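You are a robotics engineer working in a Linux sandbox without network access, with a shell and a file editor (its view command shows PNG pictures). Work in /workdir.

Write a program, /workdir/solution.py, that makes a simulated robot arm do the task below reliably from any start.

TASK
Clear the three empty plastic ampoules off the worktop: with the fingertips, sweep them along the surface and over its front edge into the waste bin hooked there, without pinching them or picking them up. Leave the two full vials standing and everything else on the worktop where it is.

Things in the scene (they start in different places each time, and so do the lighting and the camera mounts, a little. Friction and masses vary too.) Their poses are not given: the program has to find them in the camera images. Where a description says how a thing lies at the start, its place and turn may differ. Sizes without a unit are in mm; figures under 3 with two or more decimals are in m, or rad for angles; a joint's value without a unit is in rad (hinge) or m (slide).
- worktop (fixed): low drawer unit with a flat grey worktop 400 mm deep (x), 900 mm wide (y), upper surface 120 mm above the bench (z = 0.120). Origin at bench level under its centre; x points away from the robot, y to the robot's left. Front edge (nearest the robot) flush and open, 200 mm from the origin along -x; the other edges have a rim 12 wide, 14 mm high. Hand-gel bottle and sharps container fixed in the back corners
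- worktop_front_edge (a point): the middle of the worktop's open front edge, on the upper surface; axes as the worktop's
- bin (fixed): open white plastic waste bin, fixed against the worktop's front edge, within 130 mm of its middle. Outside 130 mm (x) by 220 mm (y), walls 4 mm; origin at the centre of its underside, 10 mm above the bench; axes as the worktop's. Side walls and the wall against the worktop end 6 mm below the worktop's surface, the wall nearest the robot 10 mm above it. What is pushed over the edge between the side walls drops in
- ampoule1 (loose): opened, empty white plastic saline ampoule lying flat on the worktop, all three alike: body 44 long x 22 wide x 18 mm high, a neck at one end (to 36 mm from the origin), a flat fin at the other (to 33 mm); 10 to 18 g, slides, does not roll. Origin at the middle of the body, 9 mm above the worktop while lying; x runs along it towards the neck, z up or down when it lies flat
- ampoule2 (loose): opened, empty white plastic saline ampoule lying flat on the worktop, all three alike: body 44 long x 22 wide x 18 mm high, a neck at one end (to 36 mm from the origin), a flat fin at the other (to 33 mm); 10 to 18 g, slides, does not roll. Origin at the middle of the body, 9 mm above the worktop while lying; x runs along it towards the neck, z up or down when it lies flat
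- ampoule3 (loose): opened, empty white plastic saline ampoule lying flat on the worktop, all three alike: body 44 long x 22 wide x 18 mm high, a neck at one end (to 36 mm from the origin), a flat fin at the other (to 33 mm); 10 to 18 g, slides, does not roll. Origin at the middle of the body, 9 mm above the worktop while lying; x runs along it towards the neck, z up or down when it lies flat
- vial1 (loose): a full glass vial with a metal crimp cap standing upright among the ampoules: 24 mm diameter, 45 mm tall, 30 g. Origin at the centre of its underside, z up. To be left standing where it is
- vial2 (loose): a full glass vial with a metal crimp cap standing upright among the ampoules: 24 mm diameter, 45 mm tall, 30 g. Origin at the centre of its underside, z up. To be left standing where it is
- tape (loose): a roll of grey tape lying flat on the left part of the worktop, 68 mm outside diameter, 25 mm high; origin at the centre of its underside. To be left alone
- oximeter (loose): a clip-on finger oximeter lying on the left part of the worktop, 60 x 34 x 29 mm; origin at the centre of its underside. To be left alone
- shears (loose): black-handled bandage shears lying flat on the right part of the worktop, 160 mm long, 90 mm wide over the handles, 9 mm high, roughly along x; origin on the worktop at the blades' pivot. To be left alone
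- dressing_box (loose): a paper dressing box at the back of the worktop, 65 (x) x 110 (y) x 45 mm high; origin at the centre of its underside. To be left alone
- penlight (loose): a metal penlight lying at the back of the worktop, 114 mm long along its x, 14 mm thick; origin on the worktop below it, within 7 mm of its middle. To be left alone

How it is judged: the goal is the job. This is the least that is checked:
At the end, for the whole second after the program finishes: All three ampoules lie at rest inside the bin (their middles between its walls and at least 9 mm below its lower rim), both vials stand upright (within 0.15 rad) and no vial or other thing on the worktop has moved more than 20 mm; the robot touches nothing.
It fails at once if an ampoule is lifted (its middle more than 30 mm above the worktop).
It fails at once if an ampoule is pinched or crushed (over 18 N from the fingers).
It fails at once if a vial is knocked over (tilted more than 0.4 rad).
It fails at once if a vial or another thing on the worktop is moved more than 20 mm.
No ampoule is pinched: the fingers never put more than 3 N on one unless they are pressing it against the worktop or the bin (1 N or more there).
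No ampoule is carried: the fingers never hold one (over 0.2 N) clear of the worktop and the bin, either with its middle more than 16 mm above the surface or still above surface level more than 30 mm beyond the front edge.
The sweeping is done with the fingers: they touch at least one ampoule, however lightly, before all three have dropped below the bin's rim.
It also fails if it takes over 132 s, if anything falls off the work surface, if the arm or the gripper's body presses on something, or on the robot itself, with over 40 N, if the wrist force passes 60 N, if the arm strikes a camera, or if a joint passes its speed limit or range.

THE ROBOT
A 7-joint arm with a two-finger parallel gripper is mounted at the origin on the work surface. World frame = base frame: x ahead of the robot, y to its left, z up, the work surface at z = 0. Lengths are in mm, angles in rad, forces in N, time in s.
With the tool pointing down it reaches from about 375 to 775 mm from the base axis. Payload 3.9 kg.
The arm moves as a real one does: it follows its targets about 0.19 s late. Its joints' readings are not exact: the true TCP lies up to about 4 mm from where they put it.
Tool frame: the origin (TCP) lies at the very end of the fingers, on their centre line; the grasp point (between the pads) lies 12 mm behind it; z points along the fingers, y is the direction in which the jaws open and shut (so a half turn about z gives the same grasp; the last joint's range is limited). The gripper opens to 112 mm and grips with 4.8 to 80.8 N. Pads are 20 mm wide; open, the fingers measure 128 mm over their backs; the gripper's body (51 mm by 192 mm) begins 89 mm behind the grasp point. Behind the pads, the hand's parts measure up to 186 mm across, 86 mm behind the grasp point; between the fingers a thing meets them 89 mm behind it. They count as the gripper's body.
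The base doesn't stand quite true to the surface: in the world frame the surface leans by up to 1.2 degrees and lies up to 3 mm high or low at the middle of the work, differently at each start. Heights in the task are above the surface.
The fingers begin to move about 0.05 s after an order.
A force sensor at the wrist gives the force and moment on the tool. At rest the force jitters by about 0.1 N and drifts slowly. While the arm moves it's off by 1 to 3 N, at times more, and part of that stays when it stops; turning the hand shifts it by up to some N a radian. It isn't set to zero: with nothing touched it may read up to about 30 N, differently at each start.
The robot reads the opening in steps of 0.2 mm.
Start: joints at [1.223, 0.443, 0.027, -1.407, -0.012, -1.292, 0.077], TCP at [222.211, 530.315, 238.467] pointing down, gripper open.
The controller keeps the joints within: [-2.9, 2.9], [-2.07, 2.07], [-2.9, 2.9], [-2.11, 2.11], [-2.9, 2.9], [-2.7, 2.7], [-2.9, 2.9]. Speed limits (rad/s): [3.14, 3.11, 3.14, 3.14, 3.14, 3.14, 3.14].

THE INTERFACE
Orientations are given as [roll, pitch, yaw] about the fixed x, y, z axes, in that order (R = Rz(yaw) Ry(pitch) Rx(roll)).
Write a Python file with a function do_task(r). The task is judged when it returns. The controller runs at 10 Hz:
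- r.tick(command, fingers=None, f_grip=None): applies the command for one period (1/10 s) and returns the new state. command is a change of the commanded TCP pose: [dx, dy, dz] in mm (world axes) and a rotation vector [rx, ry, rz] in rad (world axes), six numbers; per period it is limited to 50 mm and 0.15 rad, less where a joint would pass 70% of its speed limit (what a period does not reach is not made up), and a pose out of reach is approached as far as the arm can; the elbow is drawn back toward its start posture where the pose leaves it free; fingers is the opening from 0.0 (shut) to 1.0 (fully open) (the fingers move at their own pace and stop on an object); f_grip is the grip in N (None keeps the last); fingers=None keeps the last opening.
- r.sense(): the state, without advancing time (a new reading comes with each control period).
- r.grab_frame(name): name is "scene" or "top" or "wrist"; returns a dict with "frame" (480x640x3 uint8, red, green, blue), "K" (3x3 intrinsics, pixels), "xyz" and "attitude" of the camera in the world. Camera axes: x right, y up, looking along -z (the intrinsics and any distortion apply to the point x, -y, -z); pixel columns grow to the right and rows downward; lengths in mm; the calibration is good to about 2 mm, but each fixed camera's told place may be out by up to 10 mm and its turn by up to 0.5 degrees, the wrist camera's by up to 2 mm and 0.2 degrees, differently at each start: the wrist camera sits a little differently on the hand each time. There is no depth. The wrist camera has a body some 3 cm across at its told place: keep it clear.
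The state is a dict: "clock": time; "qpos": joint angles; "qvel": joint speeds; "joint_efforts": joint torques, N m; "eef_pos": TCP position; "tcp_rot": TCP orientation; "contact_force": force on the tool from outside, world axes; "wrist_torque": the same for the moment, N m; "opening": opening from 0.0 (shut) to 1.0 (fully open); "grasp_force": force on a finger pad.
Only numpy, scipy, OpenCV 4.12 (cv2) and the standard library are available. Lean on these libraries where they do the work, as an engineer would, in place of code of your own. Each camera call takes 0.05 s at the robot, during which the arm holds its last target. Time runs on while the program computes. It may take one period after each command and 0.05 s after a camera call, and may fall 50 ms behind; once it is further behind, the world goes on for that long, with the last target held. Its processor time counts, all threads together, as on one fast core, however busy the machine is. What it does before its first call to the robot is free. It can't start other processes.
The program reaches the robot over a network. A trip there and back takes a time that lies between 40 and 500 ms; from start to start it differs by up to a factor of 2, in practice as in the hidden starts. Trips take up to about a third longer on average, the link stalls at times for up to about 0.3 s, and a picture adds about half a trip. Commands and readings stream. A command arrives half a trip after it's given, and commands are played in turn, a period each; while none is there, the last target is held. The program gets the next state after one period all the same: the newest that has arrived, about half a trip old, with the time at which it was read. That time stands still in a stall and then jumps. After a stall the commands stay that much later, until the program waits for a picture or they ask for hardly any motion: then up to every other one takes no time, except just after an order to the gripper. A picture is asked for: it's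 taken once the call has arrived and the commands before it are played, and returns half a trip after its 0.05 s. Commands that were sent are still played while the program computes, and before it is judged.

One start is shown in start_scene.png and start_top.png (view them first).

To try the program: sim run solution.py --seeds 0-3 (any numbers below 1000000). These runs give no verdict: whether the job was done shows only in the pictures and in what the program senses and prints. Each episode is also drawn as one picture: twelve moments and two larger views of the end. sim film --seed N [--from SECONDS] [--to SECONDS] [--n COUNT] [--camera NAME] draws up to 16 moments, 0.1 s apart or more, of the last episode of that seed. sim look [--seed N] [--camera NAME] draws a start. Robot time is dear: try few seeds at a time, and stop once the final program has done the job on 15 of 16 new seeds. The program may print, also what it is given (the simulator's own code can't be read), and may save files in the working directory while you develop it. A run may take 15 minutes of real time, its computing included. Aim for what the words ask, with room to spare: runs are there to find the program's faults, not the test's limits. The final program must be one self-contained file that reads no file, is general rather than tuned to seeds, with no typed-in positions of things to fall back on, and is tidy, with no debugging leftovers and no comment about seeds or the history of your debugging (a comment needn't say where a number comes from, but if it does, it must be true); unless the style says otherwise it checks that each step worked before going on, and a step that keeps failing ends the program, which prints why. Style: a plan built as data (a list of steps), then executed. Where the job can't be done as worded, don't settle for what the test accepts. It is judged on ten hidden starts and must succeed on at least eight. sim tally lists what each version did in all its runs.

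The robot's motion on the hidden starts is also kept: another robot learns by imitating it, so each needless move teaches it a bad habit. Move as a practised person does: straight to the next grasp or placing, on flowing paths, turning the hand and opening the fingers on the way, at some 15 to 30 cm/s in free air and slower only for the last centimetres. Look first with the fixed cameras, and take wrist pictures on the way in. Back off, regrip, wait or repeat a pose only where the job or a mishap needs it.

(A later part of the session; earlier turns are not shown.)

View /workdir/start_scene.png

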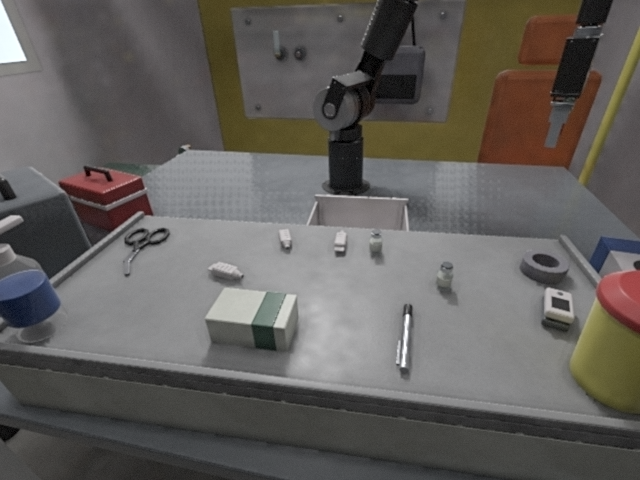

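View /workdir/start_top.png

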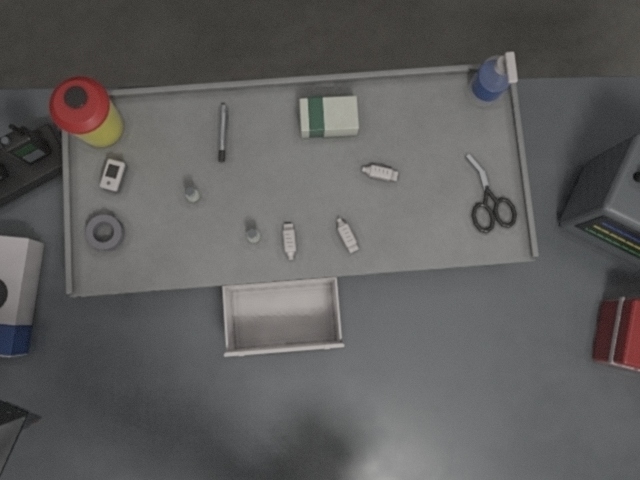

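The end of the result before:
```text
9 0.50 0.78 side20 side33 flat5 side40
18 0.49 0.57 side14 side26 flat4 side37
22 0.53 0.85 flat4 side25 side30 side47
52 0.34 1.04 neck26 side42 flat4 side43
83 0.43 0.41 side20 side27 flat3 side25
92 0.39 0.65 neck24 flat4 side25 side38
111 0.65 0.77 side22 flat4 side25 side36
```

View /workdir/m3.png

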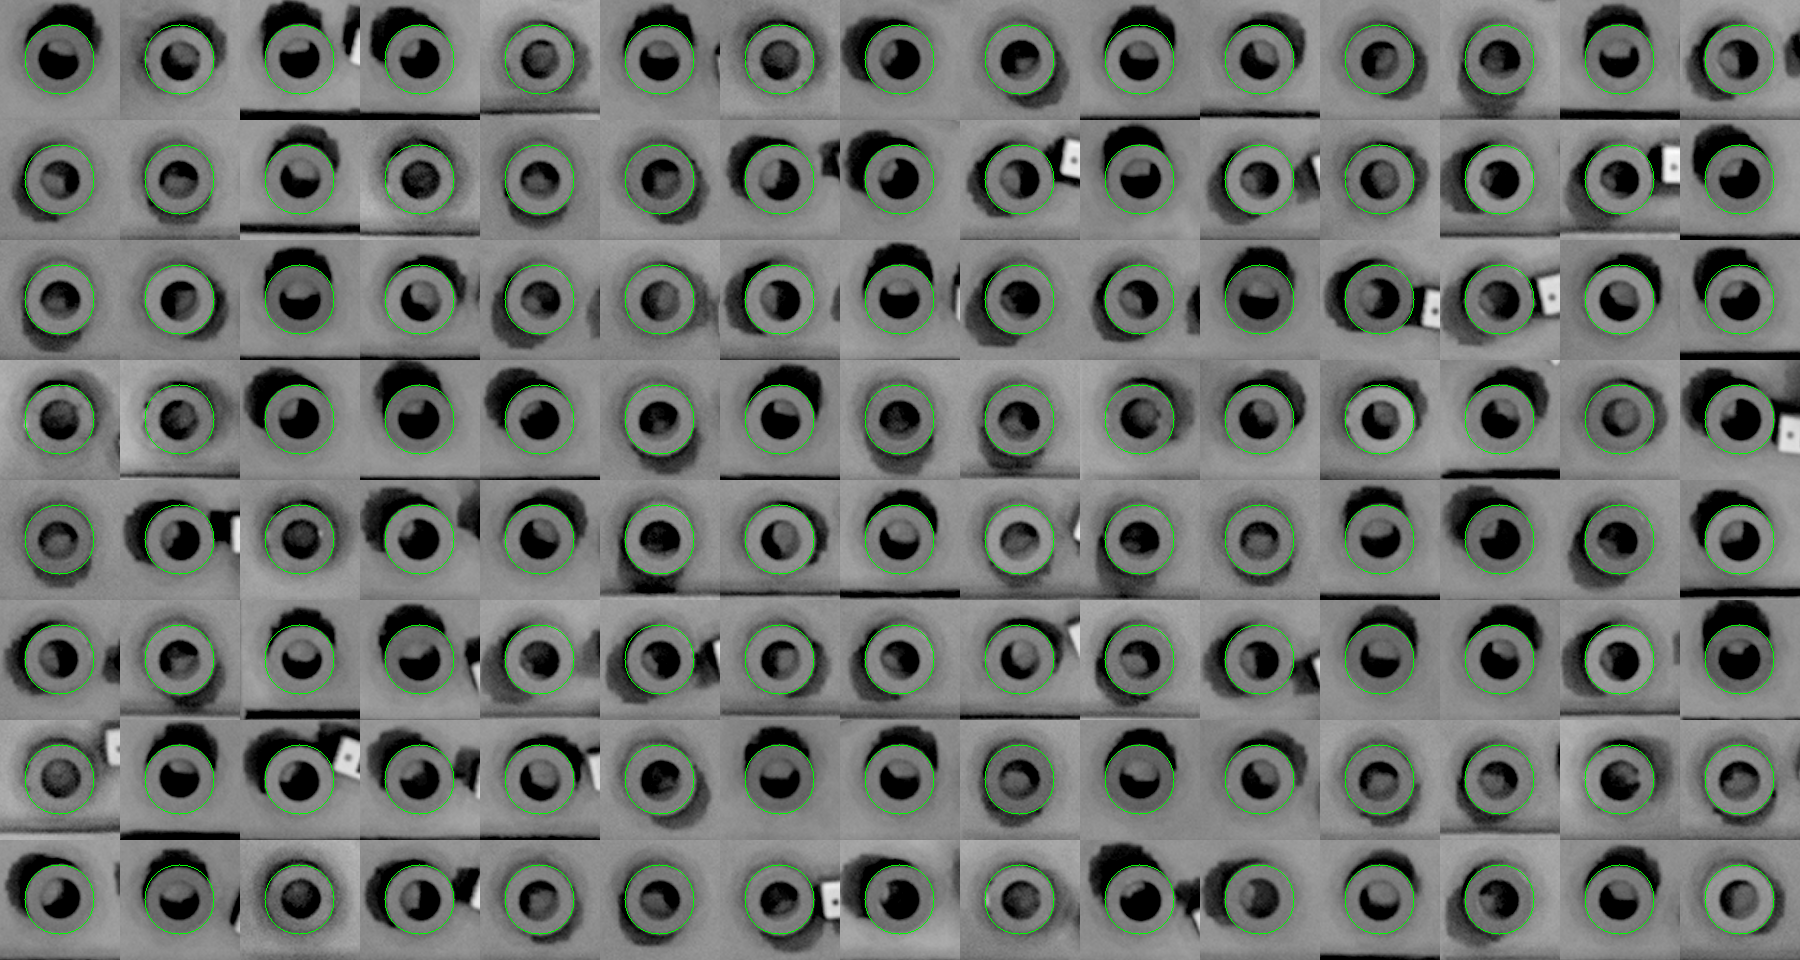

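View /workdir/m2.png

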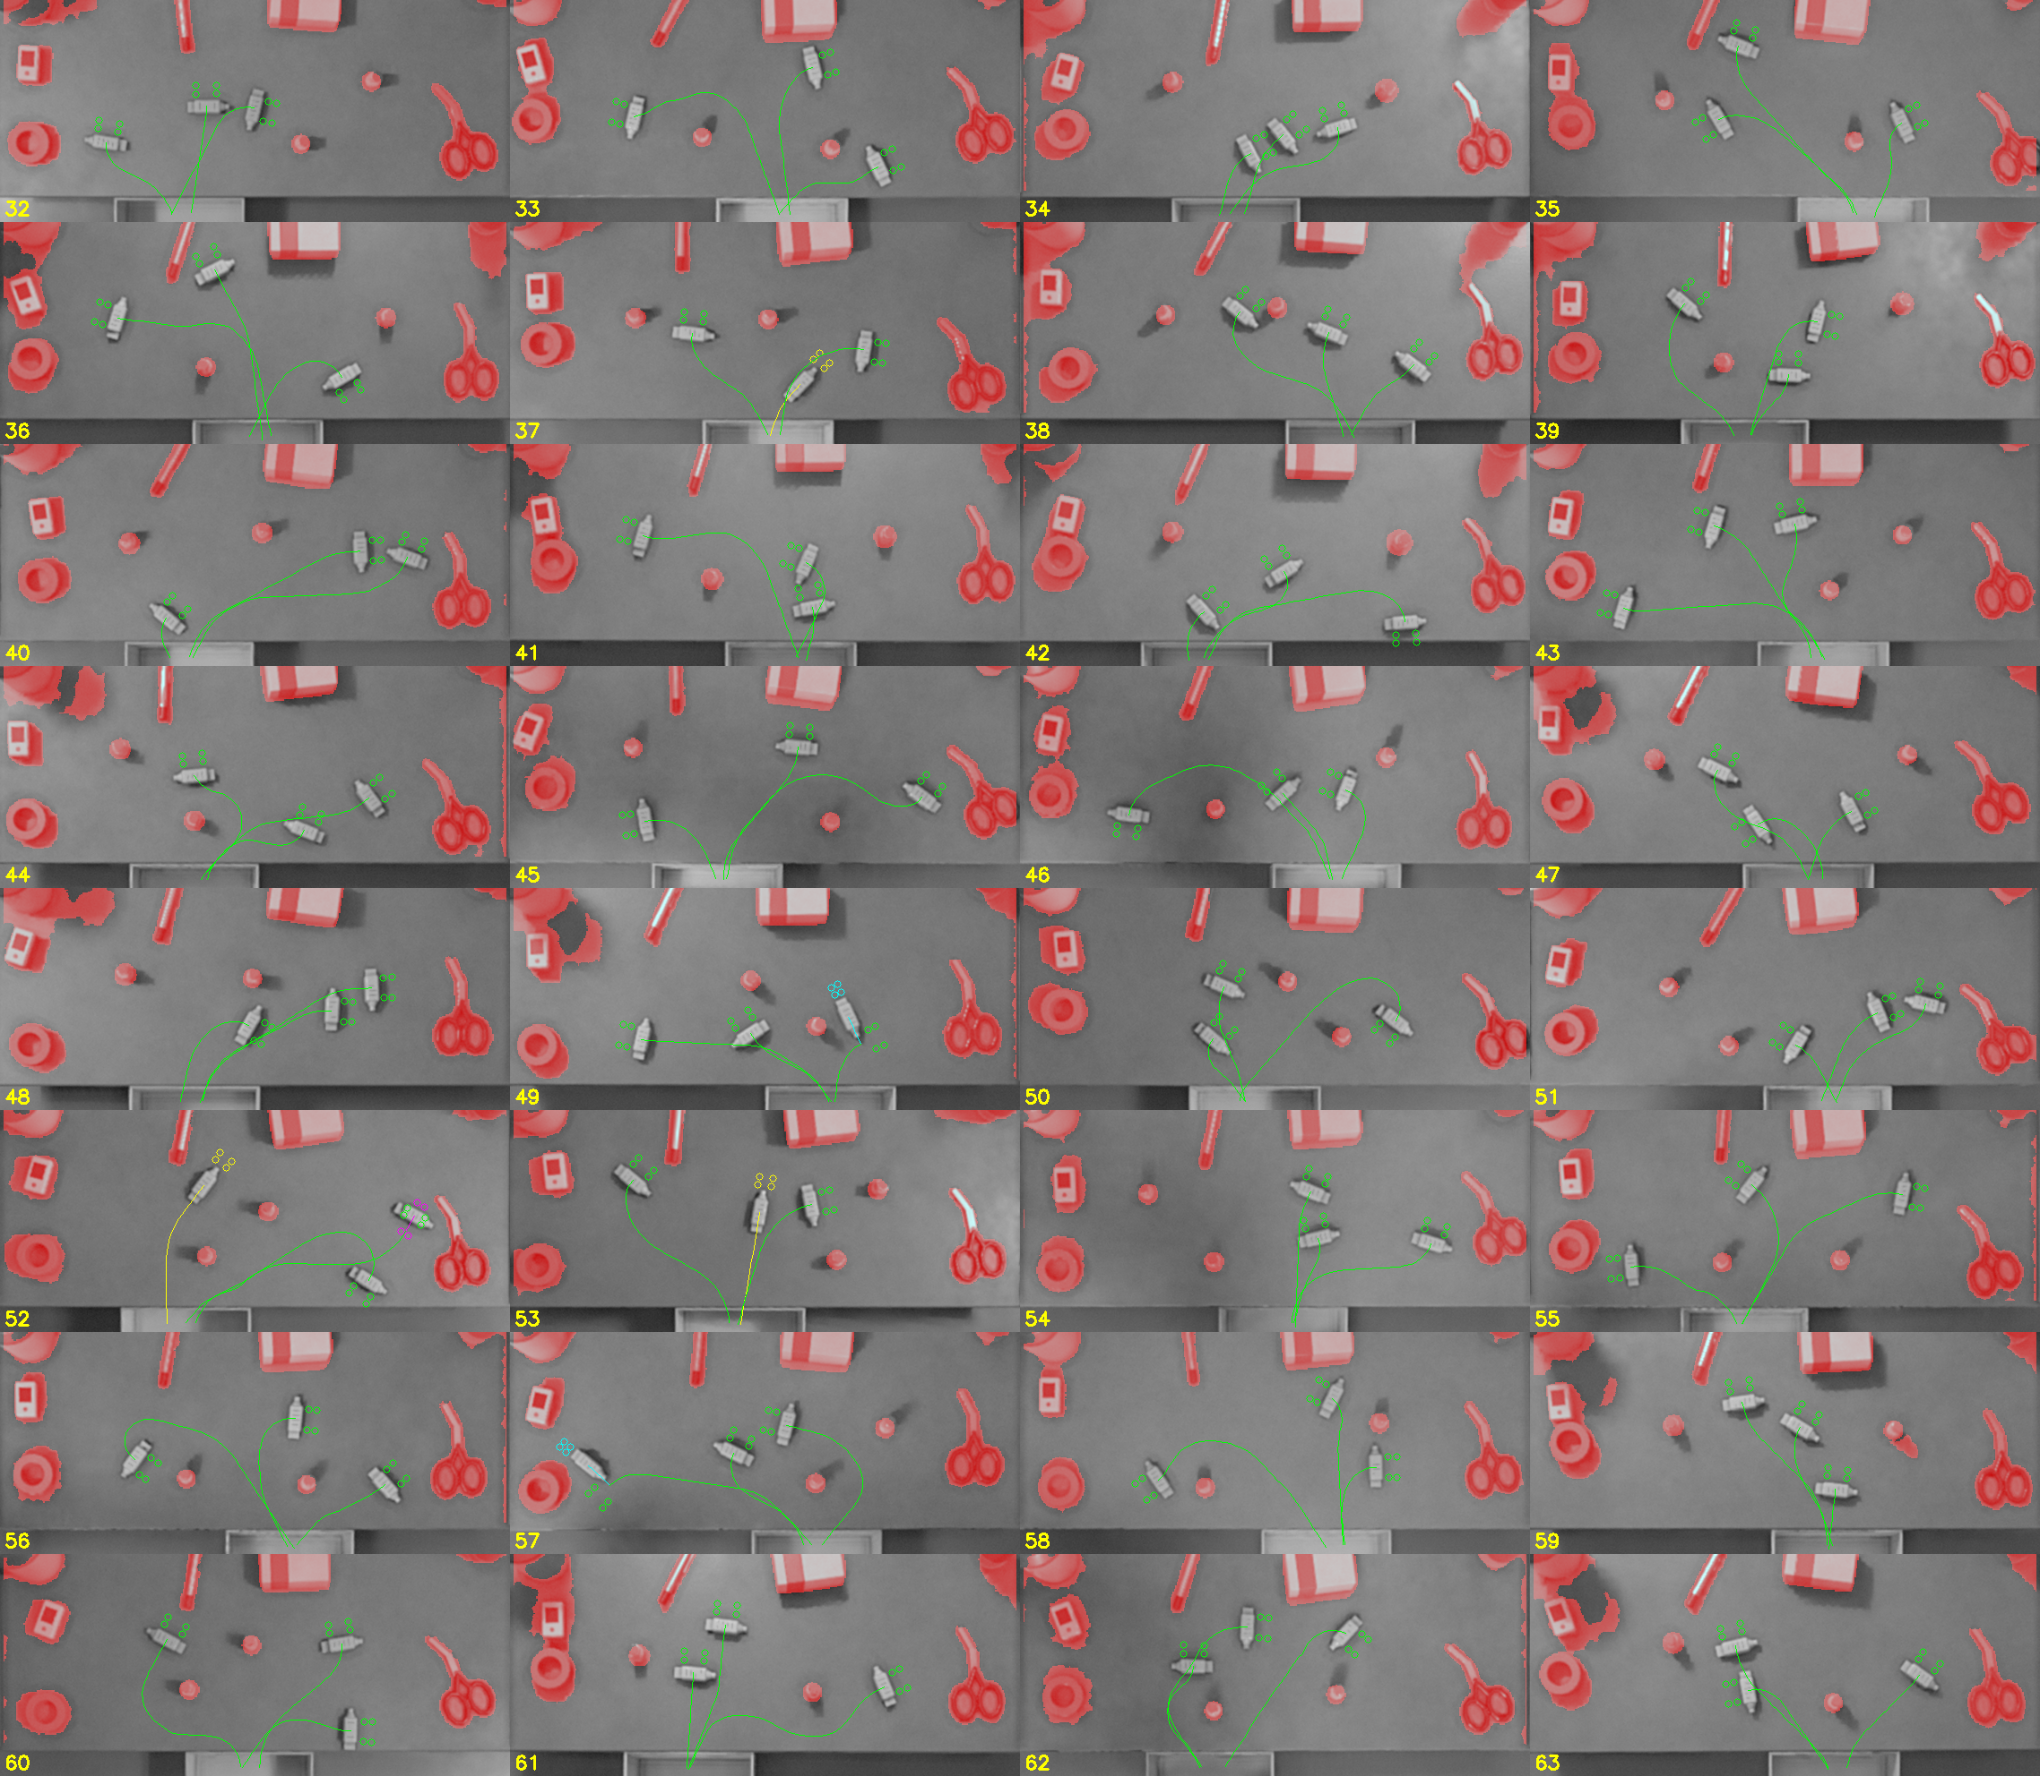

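```bash
cd /workdir; rm logs/*; cat solution.py wrap.txt > dev.py; sim run dev.py --seeds 28,92,98; cat solution.py wrap.txt > exp.py; cat >> exp.py <<'E'
_sw=Job.sweep; _n=[0]
def _cut(self,step,rest):
    _n[0]+=1
    if _n[0]==2: step.stroke.track=step.stroke.track[:len(step.stroke.track)//2]
    return _sw(self,step,rest)
Job.sweep=_cut
E
sim run exp.py --seeds 42; python3 -c "
import cv2,numpy as np,glob,os
f=sorted(glob.glob('pics/film_*'),key=os.path.getmtime)[-4:]; print(f)
cv2.imwrite('m3.png',np.vstack([cv2.imread(x)[675:] for x in f]))"
```

View /workdir/m3.png

```bash
cd /workdir; sed -n 1,60p solution.py; sed -n '/^class Worktop/,/^# -* motion/p' solution.py; python3 -m pyflakes solution.py; awk 'length>125{print FILENAME": "FNR": "length}' solution.py
```

```text
seed 28: ran (24.52 s, 0.26 s of it while the program computed)
  peaks (forces smoothed over 0.04 s; joint_speed as a share of its limit): {'wrist_N': 1.18, 'joint_speed': 0.3}
  printed:
    1.0 survey None misfits [0.0] lean [-0.  0.] z 122.6 match [(0.0)]
    4.1 look 0 misfits [0.0, -0.0] lean [-0.01 -0.  ] z 122.6 match [(1.0), (1.0)] pose [ 42.95 -43.77   2.5 ] was [ 43.95 -43.6    2.48]
    5.7 sweep 0 fin n=9 Fz 1.2
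    8.9 confirm 0 
    9.4 look 1 misfits [0.1, -0.4, 0.3] lean [0.33 0.33] z 123.1 match [(1.1), (0.9), (0.2)] pose [166.92 103.55   0.37] was [167.14 103.55  -5.94]
    11.2 sweep 1 neck n=23 Fz 1.1
    15.7 confirm 1 
    16.3 look 2 misfits [0.1, -0.6, 0.3, 0.2] lean [0.5  0.13] z 123.0 match [(1.5), (0.3), (0.9), (1.6)] pose [197.3  -81.01  -1.04] was [198.77 -80.28  -1.08]
    18.3 sweep 2 side n=25 Fz 1.5
    22.6 confirm 2 
    All three ampoules were swept over the edge at the bin.
    /workdir/logs/5149.pkl
seed 92: ran (31.8 s, 0.46 s of it while the program computed)
  peaks (forces smoothed over 0.04 s; joint_speed as a share of its limit): {'wrist_N': 1.06, 'joint_speed': 0.4}
  printed:
    0.7 survey None misfits [0.0] lean [0. 0.] z 120.4 match [(0.0)]
    3.4 look 1 misfits [-0.2, 0.2] lean [ 0.3  -0.15] z 120.7 match [(0.3), (0.3)] pose [ 159.27 -143.46   -0.61] was [ 159.15 -143.19   -0.6 ]
    5.4 sweep 1 neck n=24 Fz 0.7
    10.1 confirm 1 
    10.5 look 2 misfits [-0.3, 0.1, 0.2] lean [0.44 0.19] z 121.2 match [(1.9), (1.4), (1.8)] pose [ 1.6234e+02  1.8333e+02 -4.0000e-02] was [ 1.6391e+02  1.8422e+02 -6.0000e-02]
    12.6 sweep 2 flat n=4 Fz 0.3
    15.1 look 2 misfits [-0.2, 0.0, -0.3, 0.5] lean [0.54 0.25] z 121.2 match [(1.9), (1.4), (1.8)] pose [ 1.61e+02  1.56e+02 -1.30e-01] was [ 1.6047e+02  1.5340e+02 -1.3000e-01]
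    17.1 sweep 2 side n=25 Fz 0.8
    21.5 confirm 2 
    21.9 look 0 misfits [-0.1, -0.8, -0.1, 0.5, 0.5] lean [0.72 0.08] z 121.2 match [(2.0), (1.4), (1.8), (0.1)] pose [ 208.41 -277.6     2.51] was [ 208.48 -277.51    2.48]
    24.4 sweep 0 side n=38 Fz 1.1
    30.0 confirm 0 
    All three ampoules were swept over the edge at the bin.
    /workdir/logs/0364.pkl
seed 98: ran (29.09 s, 0.39 s of it while the program computed)
  peaks (forces smoothed over 0.04 s; joint_speed as a share of its limit): {'wrist_N': 1.17, 'joint_speed': 0.5}
  printed:
    0.9 survey None misfits [0.0] lean [-0. -0.] z 122.1 match [(0.0)]
    4.0 look 1 misfits [0.1, -0.1] lean [-0.04  0.08] z 122.1 match [(0.6), (0.6)] pose [  36.81 -155.14    1.65] was [  37.15 -154.6     1.63]
    5.9 sweep 1 side n=25 Fz 1.3
    10.5 confirm 1 
    10.9 look 2 misfits [0.1, -0.1, 0.0] lean [0.   0.08] z 122.1 match [(0.8), (0.9), (0.6)] pose [ 156.22 -115.     -1.42] was [ 156.66 -115.38   -1.44]
    13.6 sweep 2 side n=23 Fz 1.2
    17.9 confirm 2 
    18.3 look 0 misfits [-0.1, 0.1, -0.1, 0.2] lean [0.1  0.27] z 122.5 match [(0.3), (0.9), (1.0), (0.6)] pose [1.2913e+02 1.9203e+02 1.3000e-01] was [1.2854e+02 1.9180e+02 1.1000e-01]
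    20.7 sweep 0 side n=35 Fz 2.0
    27.3 confirm 0 
    All three ampoules were swept over the edge at the bin.
    /workdir/logs/9264.pkl
seed 28 drawn, picture: /workdir/pics/film_17_28.png
seed 92 drawn, picture: /workdir/pics/film_17_92.png
seed 98 drawn, picture: /workdir/pics/film_17_98.png
3 run
seed 42: ran (30.25 s, 0.46 s of it while the program computed)
  peaks (forces smoothed over 0.04 s; joint_speed as a share of its limit): {'wrist_N': 1.04, 'joint_speed': 0.29}
  printed:
    0.9 survey None misfits [0.0] lean [-0. -0.] z 125.4 match [(0.0)]
    3.7 look 0 misfits [0.0, -0.0] lean [-0.01 -0.  ] z 125.4 match [(0.7), (0.7)] pose [49.59  3.89 -2.39] was [50.29  3.75  3.88]
    5.2 sweep 0 side n=9 Fz 1.2
    8.3 confirm 0 
    8.8 look 2 misfits [0.1, 0.2, -0.2] lean [-0.19  0.2 ] z 125.4 match [(0.7), (0.7), (0.2)] pose [ 118.15 -130.79   -1.  ] was [ 118.12 -130.96   -1.03]
    10.7 sweep 2 neck n=10 Fz 1.0
    An ampoule seems to have stayed on the worktop; going back for it.
    14.1 confirm 2 
    14.5 look 2 misfits [0.2, 0.3, -0.1, -0.4] lean [-0.2   0.15] z 125.2 match [(0.7), (0.7), (0.2)] pose [ 67.48 -65.73  -0.74] was [ 65.59 -67.86   0.85]
    15.8 sweep 2 neck n=12 Fz 1.4
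    20.0 confirm 2 
    20.4 look 1 misfits [0.3, 0.1, 0.2, -0.4, -0.2] lean [-0.09  0.53] z 125.4 match [(0.7), (0.7), (0.3), (0.2)] pose [  33.68 -335.05   -1.48] was [  33.52 -334.93   -1.49]
    22.7 sweep 1 side n=41 Fz 1.1
    28.3 confirm 1 
    All three ampoules were swept over the edge at the bin.
    /workdir/logs/0813.pkl
seed 42 drawn, picture: /workdir/pics/film_18_42.png
1 run
['pics/film_17_28.png', 'pics/film_17_92.png', 'pics/film_17_98.png', 'pics/film_18_42.png']
```

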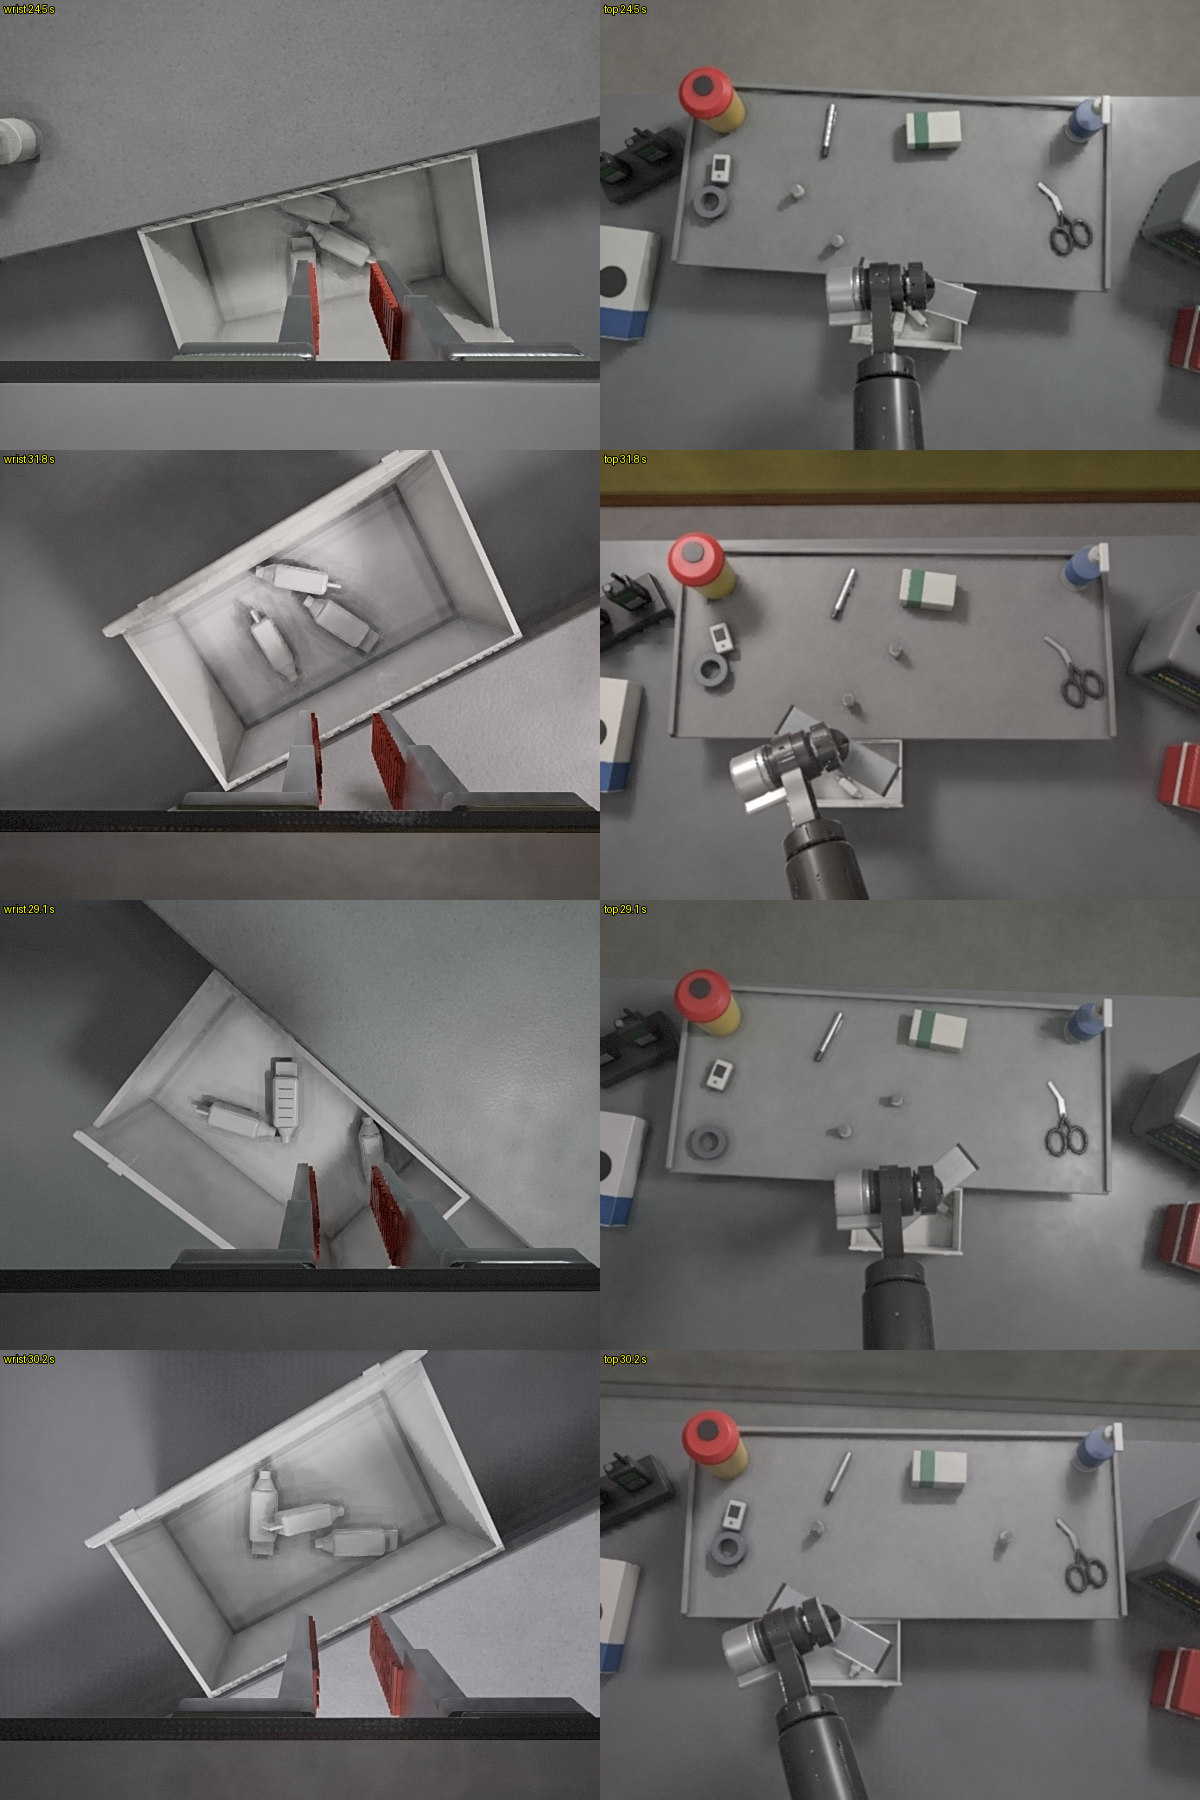

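```text
"""Sweep three empty ampoules off the worktop into the bin with the fingertips.

The top camera gives a map of the worktop. Each ampoule gets a route to the bin that a flat
pusher can follow without losing it, and the routes become a list of steps. Wrist pictures on
the way in tie the map to the arm and give the worktop's height and lean, so that the fingertips
can skim the surface without touching it. The scene camera confirms each sweep.

The map's frame is the bin's: origin on the worktop's front edge at the middle of the bin,
x into the worktop, y to the left. Lengths are in mm, angles in rad.
"""
from dataclasses import dataclass
from itertools import product

import cv2
import numpy as np
from scipy import ndimage, sparse
from scipy.interpolate import CubicSpline
from scipy.optimize import least_squares
from scipy.sparse.csgraph import dijkstra
from scipy.spatial.transform import Rotation
from scipy.stats import siegelslopes

# Sizes of things
TOP_Z, TOP_DEPTH, TOP_WIDTH = 120.0, 400.0, 900.0
BIN_DEPTH, BIN_WIDTH, BIN_RIM = 130.0, 220.0, -6.0
BIN_OFFSET = 130.0                      # the most the bin is off the middle of the edge
CORNER_ZONES = (115.0, 155.0)           # the tall containers fill this much of the right and left back corners
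BOX_SIZE, BOX_HEIGHT = (65.0, 110.0), 45.0
TAPE_RADIUS, TAPE_HEIGHT = 34.0, 25.0
AMPOULES, VIALS = 3, 2
AMPOULE_HEIGHT = 18.0
MARK_PITCH, MARK_LENGTH = 8.0, 12.0     # the four lines printed across an ampoule
VIAL_RADIUS, VIAL_SHOULDER = 12.0, 30.0
CELL = 2.0                              # size of a map cell

# The robot
PERIOD = 0.1
REACH = (380.0, 790.0)
WRIST_RANGE = 2.6                       # hand's yaw either side of the direction from the base
FULL_OPENING = 112.0
FINGER_THICKNESS = 8.0
CAMERA_OFFSET = (78.0, 20.0)            # wrist camera from the TCP, along and left of the hand's yaw

# Motion
SKIM, HOVER, SURVEY_HEIGHT = 7.5, 75.0, 130.0      # fingertip heights above the worktop
SAG = 1.5                               # the shoulder sticks as it reverses: the tips run low inwards, high outwards
FREE_SPEED, SWEEP_SPEED, LANDING_SPEED = 280.0, 140.0, 50.0
FREE_TURN_RATE, SWEEP_TURN_RATE = 1.35, 1.1
ACCELERATION = 500.0
RUB_FORCE, JAM_FORCE = 7.0, 25.0

# Routes
STRIDE = 10.0
CLEARANCE, COMFORT = 3.0, 28.0          # least and preferred distance from other things
EDGE_MARGIN = 24.0                      # beside the bin, an ampoule's middle keeps this far from the edge
BIN_WINDOW = 55.0                       # and it crosses the edge within this of the bin's middle
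OVERRUN = 25.0                          # how far beyond the edge it is pushed
RELANDING_COST, TURNING_COST = 300.0, 35.0         # in mm of sweeping: each time, and per rad

ATTEMPTS = 3
class Worktop:
    """The map from the top camera, and its place in the arm's world as the wrist camera refines it."""

    def __init__(self, top):
        frame, _ = measure_bin(top, spot_bin(top), TOP_Z, 8)
        middle, z = worktop_middle(top, frame), TOP_Z + 12
        self.grid = grid = Grid((6, TOP_DEPTH - 30), middle + np.array([-1, 1]) * (TOP_WIDTH / 2 - 24), CELL, frame)
        self.corners = TOP_DEPTH + 1j * (middle + np.array([-1, 1]) * TOP_WIDTH / 2)
        self.work_area = (grid.x < 0.7 * TOP_DEPTH) & (abs(grid.y - middle) < 0.39 * TOP_WIDTH)

        self.origin, self.axis = as_complex(frame), np.exp(1j * frame[2])
        self.matches, self.gauges = [], []
        self.plane = np.array([0, 0, TOP_Z])

        level = contrast(top.rectify(grid, z))
        self.ampoules = dict(enumerate(spot_ampoules(grid, level, self.work_area)[:AMPOULES]))
        if len(self.ampoules) < AMPOULES:
            raise StepFailed(f"the top camera shows {len(self.ampoules)} ampoules, not {AMPOULES}")
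        self.unmatched = set(self.ampoules)
        from_ampoules = np.min([grid.from_ampoule(pose) for pose in self.ampoules.values()], axis=0)
        shoulders, doubts = spot_vials(grid, level, self.work_area, from_ampoules)

        def under(points, height):
            """Where things stand whose points at some height show at these places."""
            return points + (TOP_Z + height - z) / (top.centre[2] - z) * (self.to_map(top.centre[:2]) - points)

        self.vials = under(shoulders, VIAL_SHOULDER)
        from_known = np.min([from_ampoules, *(grid.distance(s) - VIAL_RADIUS + 6 for s in shoulders)], axis=0)
        clutter = spot_clutter(level, from_known,
                               lambda cells: (under(grid.point(cells), BOX_HEIGHT) - grid.corner) / CELL)
        from_vials = [grid.distance(vial) - VIAL_RADIUS - doubt for vial, doubt in zip(self.vials, doubts)]
        tape = under(spot_tape(grid, level, (grid.y > middle + TOP_WIDTH / 4) & (grid.x < 0.6 * TOP_DEPTH)
                               & (from_ampoules > TAPE_RADIUS)), TAPE_HEIGHT)
        # The clutter's mask takes in a dark fringe round each thing, a few mm wide.
        self.from_fixed = np.min([distance_to(clutter) + 3, grid.distance(tape) - TAPE_RADIUS, *from_vials], axis=0)

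    @property
    def angle(self):
        return np.angle(self.axis)

    def to_world(self, points):
        return as_points(self.origin + self.axis * as_complex(points))

    def to_map(self, points):
        return as_points((as_complex(points) - self.origin) / self.axis)

    def height(self, points):
        return np.asarray(points) @ self.plane[:2] + self.plane[2]

    def add_gauge(self, gauge):
        """Refit the surface to the gauges, holding its lean near level where they say nothing."""
        if abs(gauge.misfit([0, 0, TOP_Z])) > 18:
            raise StepFailed("the wrist picture gives an impossible height for the worktop")
        self.gauges.append(gauge)
        while True:
            fit = least_squares(lambda plane: [*(g.misfit(plane) for g in self.gauges), *plane[:2] / 0.012],
                                self.plane, x_scale=[0.01, 0.01, 5])
            self.plane = fit.x
            if abs(fit.fun).max() < 2.5:
                return
            del self.gauges[0]      # they disagree, and the newest is of the place that matters next

    def add_match(self, in_map, in_world):
        """Refit the map's shift, turn and scale to all points seen by both cameras."""
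        self.matches.append((as_complex(in_map), as_complex(in_world)))
        lever = 150.0       # the top camera's own turn and scale count as much as a match this far out
        rows = [[1, point] for point, _ in self.matches] + [[0, lever]]
        targets = [point for _, point in self.matches] + [lever * np.exp(1j * self.grid.frame[2])]
        self.origin, self.axis = np.linalg.lstsq(np.array(rows), np.array(targets), rcond=None)[0]

    def locate(self, number, view, roughly_known):
        """Update an ampoule's pose, and what it tells of the worktop, from a wrist picture. False if it is not there."""
        mapped = self.ampoules[number]
        guess = self.to_world(mapped[:2])
        z = self.height(guess)
        if roughly_known:
            slack, angles = 40, np.arange(0, np.pi, np.pi / 20)
        else:
            slack, angles = 18, mapped[2] + self.angle + np.linspace(-0.3, 0.3, 7)
        lines = measure_ampoule(view, guess, z, slack, angles)
        if lines is not None:
            gauge = Gauge.through(view, lines, z, 3 * MARK_PITCH, AMPOULE_HEIGHT)
            self.add_gauge(gauge)
            ends = gauge.points(self.plane)[:, :2]
        else:       # with its printed face down, an ampoule shows only its outline
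            grid = Grid(guess[0] + np.array([-80, 80]), guess[1] + np.array([-80, 80]), CELL)
            poses = spot_ampoules(grid, contrast(view.rectify(grid, z + 12)), grid.distance(guess) < slack)
            if not poses:
                return False
            ends = place(poses[0], [(1, 0), (-1, 0)])
        if number in self.unmatched:
            self.unmatched.remove(number)
            self.add_match(mapped[:2], ends.mean(axis=0))
        neck, fin = self.to_map(ends)
        self.ampoules[number] = np.array([*(neck + fin) / 2, np.angle(as_complex(neck - fin))])
        return True


class Watch:
    """Tells from the scene camera where ampoules lie, by comparison with its first picture."""

    def __init__(self, scene, worktop):
        grid, slack = worktop.grid, 25
        expected = np.any([grid.from_ampoule(pose) < 0 for pose in worktop.ampoules.values()], axis=0)
        level = contrast(scene.rectify(grid, TOP_Z + AMPOULE_HEIGHT)).clip(0, 0.25)
        match = cv2.matchTemplate(np.pad(level, slack), expected.astype(np.float32), cv2.TM_CCORR)
        shift = (np.array(cv2.minMaxLoc(match)[3]) - slack) * CELL
        self.grid = Grid(grid.x[0, [0, -1]], grid.y[[0, -1], 0], CELL, (*place(grid.frame, shift), grid.frame[2]))
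        others = whites(contrast(scene.rectify(self.grid, TOP_Z + AMPOULE_HEIGHT))) & (distance_to(expected) > 10)
        # Seen from behind, an ampoule close to the edge shows against the bench or the bin instead.
        self.watched = worktop.work_area & (grid.x > 36) & (distance_to(others) > 6)

    def ampoules(self, scene):
        """Places of the crisp white blobs of an ampoule's size that were not there as something else."""
        level = contrast(scene.rectify(self.grid, TOP_Z + AMPOULE_HEIGHT))
        step = cv2.morphologyEx(blur(level, 0.8), cv2.MORPH_GRADIENT, disc(4))
        found = []
        for blob in blobs(ndimage.binary_opening(whites(level) & self.watched, disc(6))):
            points = np.column_stack([self.grid.x[blob], self.grid.y[blob]])
            crisp = np.median(step[blob & ~ndimage.binary_erosion(blob)]) > 0.12
            if crisp and len(points) * CELL ** 2 > 400 and np.ptp(points, axis=0).max() < 90:
                found.append(points.mean(axis=0))
        return found


# ---------------------------------------------------------------------------- routes

@dataclass(frozen=True)
class Push:
    """A way of putting the fingers against an ampoule."""
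    name: str
    headings: tuple     # directions of travel, from the direction of the ampoule's neck
    yaw: float          # the hand's yaw from the direction of travel, give or take half turns
    gap: float          # between the fingers
    behind: float       # the TCP behind the ampoule's middle while pushing
    landing: float      # and where the hand comes down
    radius: float       # tightest bend on which the ampoule stays square to the fingers
    slant: float        # how far off square it may be driven without slipping
    cost: float         # per mm, higher for the less steady ways
    height: float = SKIM

    def footprint(self):
        """Centres (ahead + j left) of discs that cover the ampoule and then the fingers."""
        body = np.array([-24, -12, 0, 12, 24]) * np.exp(1j * self.headings[0])
        fingers = np.array([along + 0.5j * side * (self.gap + FINGER_THICKNESS) for along in (-7, 7) for side in (-1, 1)])
        return np.r_[body, fingers * np.exp(1j * self.yaw) - self.behind]


PUSHES = (
    # The edges of both fingers against the ampoule's side: the usual way.
    Push("side", (np.pi / 2, -np.pi / 2), yaw=0, gap=26, behind=22, landing=28, radius=34, slant=0.33, cost=1),
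    # End on, with the neck lying loose between the fingers.
    Push("neck", (np.pi,), yaw=0, gap=15, behind=36, landing=53, radius=85, slant=0, cost=1.5),
    # End on against the fin, low enough to meet its edge.
    Push("fin", (0,), yaw=0, gap=4, behind=44, landing=50, radius=150, slant=0, cost=2.4, height=SKIM - 1.5),
    # The flat of one finger, the other well clear: fits the narrowest gaps, but is not used over the edge.
    Push("flat", (np.pi / 2, -np.pi / 2), yaw=np.pi / 2, gap=48, behind=-13, landing=-7, radius=110, slant=0, cost=3.5),
)
SIDE, FLAT = 0, 3


@dataclass
class Stroke:
    """One continuous push, in the map."""
    push: Push
    track: np.ndarray   # rows of x, y and heading of the ampoule's middle
    yaw: float          # the hand's yaw less the heading
    neck: float         # the neck's direction less the heading

    @property
    def drops(self):
        return self.track[-1, 0] < 0

    def smooth_track(self):
        """The track with its changes of bend eased, in steps of a fifth of a stride."""
        padded = np.pad(self.track, ((4, 4), (0, 0)), "reflect", reflect_type="odd")
        eased = ndimage.gaussian_filter1d(padded, 0.9, axis=0)[4:-4]
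        return CubicSpline(np.arange(len(eased)), eased)(np.arange(0, len(eased) - 0.9, 0.2))


class Router:
    """A* over arcs that a flat pusher can follow, expanding a batch of nodes at a time.

    A hemmed-in ampoule is first moved clear in whatever way fits; the fingers then land again at its side.
    """
    NODE = np.dtype([("at", complex), ("heading", float), ("yaw", float), ("neck", float), ("push", int),
                     ("bend", float), ("slant", float), ("cost", float), ("lands", bool), ("parent", int)])
    BENDS = np.array([-1, -0.65, -0.3, 0, 0.3, 0.65, 1, -0.65, 0, 0, 0.65])     # as shares of the most allowed
    SLANTS = np.array([0, 0, 0, 0, 0, 0, 0, -1, -1, 1, 1])
    BATCH = 120
    GREED = 1.25 + (np.arange(160) / 60) ** 3       # weight of the estimate, round by round
    CENTRES, RADII = np.array([push.footprint() for push in PUSHES]), np.array([12] * 5 + [6] * 4)
    BEHIND, LANDING, RADIUS, SLANT, COST = (np.array([getattr(push, name) for push in PUSHES])
                                            for name in ("behind", "landing", "radius", "slant", "cost"))

    def __init__(self, worktop, others):
        self.worktop = worktop
        self.free = np.min([worktop.from_fixed, *(worktop.grid.from_ampoule(pose) for pose in others)], axis=0)
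        self.coarse = Grid((-OVERRUN - 8, worktop.grid.x.max()), worktop.grid.y[[0, -1], 0], 8.0)
        self.to_go = self.distances_to_bin()
        slope_y, slope_x = np.gradient(blur(self.to_go, 1.5))
        self.downhill = np.arctan2(-slope_y, -slope_x)

    def distances_to_bin(self):
        """Cost from each coarse cell to the bin for something that could turn on the spot."""
        x, y = self.coarse.x, self.coarse.y
        room = self.worktop.grid.lookup(self.free, np.dstack([x, y])) - 24
        toll = 1 + 12 * (1 - room / COMFORT).clip(0, 1) ** 2 + 12 * ((x < EDGE_MARGIN - 8) & (abs(y) > BIN_WINDOW + 8))
        index = np.arange(x.size).reshape(x.shape)
        pairs = [(index[1:], index[:-1]), (index[:, 1:], index[:, :-1]),
                 (index[1:, 1:], index[:-1, :-1]), (index[1:, :-1], index[:-1, 1:])]
        a, b = (np.concatenate([cells.ravel() for cells in side]) for side in zip(*pairs))
        weights = np.hypot(x.flat[a] - x.flat[b], y.flat[a] - y.flat[b]) * (toll.flat[a] + toll.flat[b]) / 2
        graph = sparse.csr_matrix((weights, (a, b)), shape=(x.size, x.size))
        goals = index[(x <= -OVERRUN) & (abs(y) < BIN_WINDOW / 2)]
        return dijkstra(graph, directed=False, indices=goals, min_only=True).reshape(x.shape)

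    def estimate(self, nodes):
        """The likely cost from each node to the bin."""
        points = as_points(nodes["at"])
        to_go = self.coarse.lookup(self.to_go, points)
        astray = abs(wrap(nodes["heading"] - self.coarse.lookup(self.downhill, points)))
        extra = to_go * (self.COST[nodes["push"]] - 1) + self.RADIUS[nodes["push"]] * 1.3 * astray ** 1.5
        return to_go + np.minimum(extra, RELANDING_COST)

    def room(self, at, heading, push, part):
        """Distance from some of the footprint's discs to the nearest other thing."""
        centres = at[:, None] + np.exp(1j * heading)[:, None] * self.CENTRES[push, part]
        return (self.worktop.grid.lookup(self.free, as_points(centres)) - self.RADII[part]).min(axis=1)

    def hand_fits(self, nodes, behind):
        """Whether the arm can hold the hand there, with its body clear of the tall containers."""
        top, yaw = self.worktop, nodes["heading"] + nodes["yaw"]
        tcp, end = nodes["at"] - behind * np.exp(1j * nodes["heading"]), 72j * np.exp(1j * yaw)
        world = top.origin + top.axis * tcp
        wrist = yaw + top.angle - np.angle(world)
        fits = (abs(world) > REACH[0]) & (abs(world) < REACH[1]) & (abs(wrist) < WRIST_RANGE)
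        for corner, zone in zip(top.corners, CORNER_ZONES):
            fits &= np.minimum(abs(tcp + end - corner), abs(tcp - end - corner)) > zone + 32
        return fits

    def land(self, at, neck, hand, cost, parent, pushes, clearance):
        """Nodes for each way of landing at ampoules, given the hand's yaw beforehand."""
        options = []
        for push in pushes:
            for heading in PUSHES[push].headings:
                for half_turns in (-1, 0, 1):
                    nodes = np.zeros(len(at), self.NODE)
                    nodes["at"], nodes["heading"], nodes["neck"] = at, wrap(neck + heading), -heading
                    yaw = PUSHES[push].yaw
                    nodes["yaw"] = yaw + np.pi * (half_turns - np.round((nodes["heading"] + yaw) / np.pi))
                    nodes["cost"] = cost + TURNING_COST * abs(nodes["heading"] + nodes["yaw"] - hand)
                    nodes["push"], nodes["lands"], nodes["parent"] = push, True, parent
                    options.append(nodes)
        nodes = np.concatenate(options)
        landing = self.LANDING[nodes["push"]]
        back = (landing - self.BEHIND[nodes["push"]]) * np.exp(1j * nodes["heading"])
        room = self.room(nodes["at"] - back, nodes["heading"], nodes["push"], slice(5, None))
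        nodes["cost"] += 3 * (clearance + 12 - room).clip(0) ** 2
        return nodes[(room > clearance) & self.hand_fits(nodes, landing)]

    def advance(self, parents, indices):
        """The feasible nodes one stride on."""
        nodes = np.repeat(parents, len(self.BENDS))
        push, bend = nodes["push"], np.tile(self.BENDS, len(parents))
        slant = np.tile(self.SLANTS, len(parents)) * self.SLANT[push]
        turned = STRIDE * bend / self.RADIUS[push]
        nodes["at"] += STRIDE * np.exp(1j * (nodes["heading"] + turned / 2 + slant))
        nodes["heading"] += turned
        x, y = nodes["at"].real, abs(nodes["at"].imag)
        room = self.room(nodes["at"], nodes["heading"], push, slice(None))
        crowding = (1 - room / COMFORT).clip(0)
        brink = (1 - x / 55).clip(0, 1) * ((y - 30) / 25).clip(0, 1)
        strain = 0.8 * bend ** 2 + 1.5 * bend ** 4 + 4 * abs(slant)
        nodes["cost"] += STRIDE * (self.COST[push] + strain + 12 * crowding ** 2 + 30 * crowding ** 8 + 3 * brink)
        nodes["cost"] += 6 * abs(bend - nodes["bend"]) + 80 * abs(slant - nodes["slant"]) * ~nodes["lands"]
        nodes["bend"], nodes["slant"], nodes["lands"] = bend, slant, False
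        nodes["parent"] = np.repeat(indices, len(self.BENDS))
        over_bin = (y < BIN_WINDOW) & (push != FLAT) & ((x > 10) | (np.cos(nodes["heading"]) < -0.7))
        return nodes[(room > CLEARANCE) & ((x > EDGE_MARGIN) | over_bin) & self.hand_fits(nodes, self.BEHIND[push])]

    def route(self, pose, hand, ready=None):
        """Strokes that take an ampoule from a pose into the bin, or none if there is no way.

        If the hand stands ready for a certain push, routes that begin with it come first.
        """
        starts = self.land(as_complex(pose)[None], pose[2], hand, 0.0, -1, range(len(PUSHES)), CLEARANCE)
        if ready:
            same = (starts["push"] == PUSHES.index(ready.push)) & (abs(starts["heading"] + starts["yaw"] - hand) < 0.6)
            strokes = self.search(starts[same & (np.cos(starts["heading"] - ready.track[0, 2]) > 0)])
            if strokes:
                return strokes
        return self.search(starts)

    def search(self, fresh):
        waiting, estimates, done, cheapest, best = fresh[:0], np.zeros(0), [], {}, None
        for greed in self.GREED:
            arrived = fresh["at"].real < -OVERRUN
            for node in fresh[arrived]:
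                if best is None or node["cost"] < best["cost"]:
                    best = node
            fresh = self.improving(fresh[~arrived], cheapest)
            waiting, estimates = np.concatenate([waiting, fresh]), np.r_[estimates, self.estimate(fresh)]
            totals = waiting["cost"] + greed * estimates
            if not len(waiting) or best is not None and best["cost"] < totals.min():
                break
            chosen = np.zeros(len(waiting), bool)
            chosen[np.argpartition(totals, min(self.BATCH, len(waiting)) - 1)[:self.BATCH]] = True
            batch, waiting, estimates = waiting[chosen], waiting[~chosen], estimates[~chosen]
            indices = sum(map(len, done)) + np.arange(len(batch))
            done.append(batch)
            inland = ~batch["lands"] & (batch["at"].real > 2 * EDGE_MARGIN)
            stops = batch[inland]
            fresh = np.concatenate([self.advance(batch, indices), self.land(
                stops["at"], stops["heading"] + stops["neck"], stops["heading"] + stops["yaw"],
                stops["cost"] + RELANDING_COST, indices[inland], [SIDE], CLEARANCE + 10)])
        return [] if best is None else self.strokes(best, np.concatenate(done))

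    @staticmethod
    def improving(nodes, cheapest):
        """The nodes that reach their cell of the search space more cheaply than any before them."""
        cells = np.column_stack([as_points(nodes["at"]) / 7, (nodes["heading"] + nodes["yaw"]) / 0.08,
                                 np.round(nodes["yaw"] / (np.pi / 2)) % 4, nodes["push"]]).round()
        keys, keep = (cells @ 256.0 ** np.arange(5)).tolist(), []
        costs = nodes["cost"].tolist()
        for k in np.argsort(nodes["cost"]).tolist():
            if costs[k] < cheapest.get(keys[k], np.inf) - STRIDE:
                cheapest[keys[k]] = costs[k]
                keep.append(k)
        return nodes[keep]

    @staticmethod
    def strokes(node, done):
        strokes, track = [], []
        while True:
            track.insert(0, (node["at"].real, node["at"].imag, node["heading"]))
            if node["lands"]:
                strokes.insert(0, Stroke(PUSHES[node["push"]], np.array(track), node["yaw"], node["neck"]))
                track = []
            if node["parent"] < 0:
                return strokes
            node = done[node["parent"]]


# ---------------------------------------------------------------------------- motion
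```

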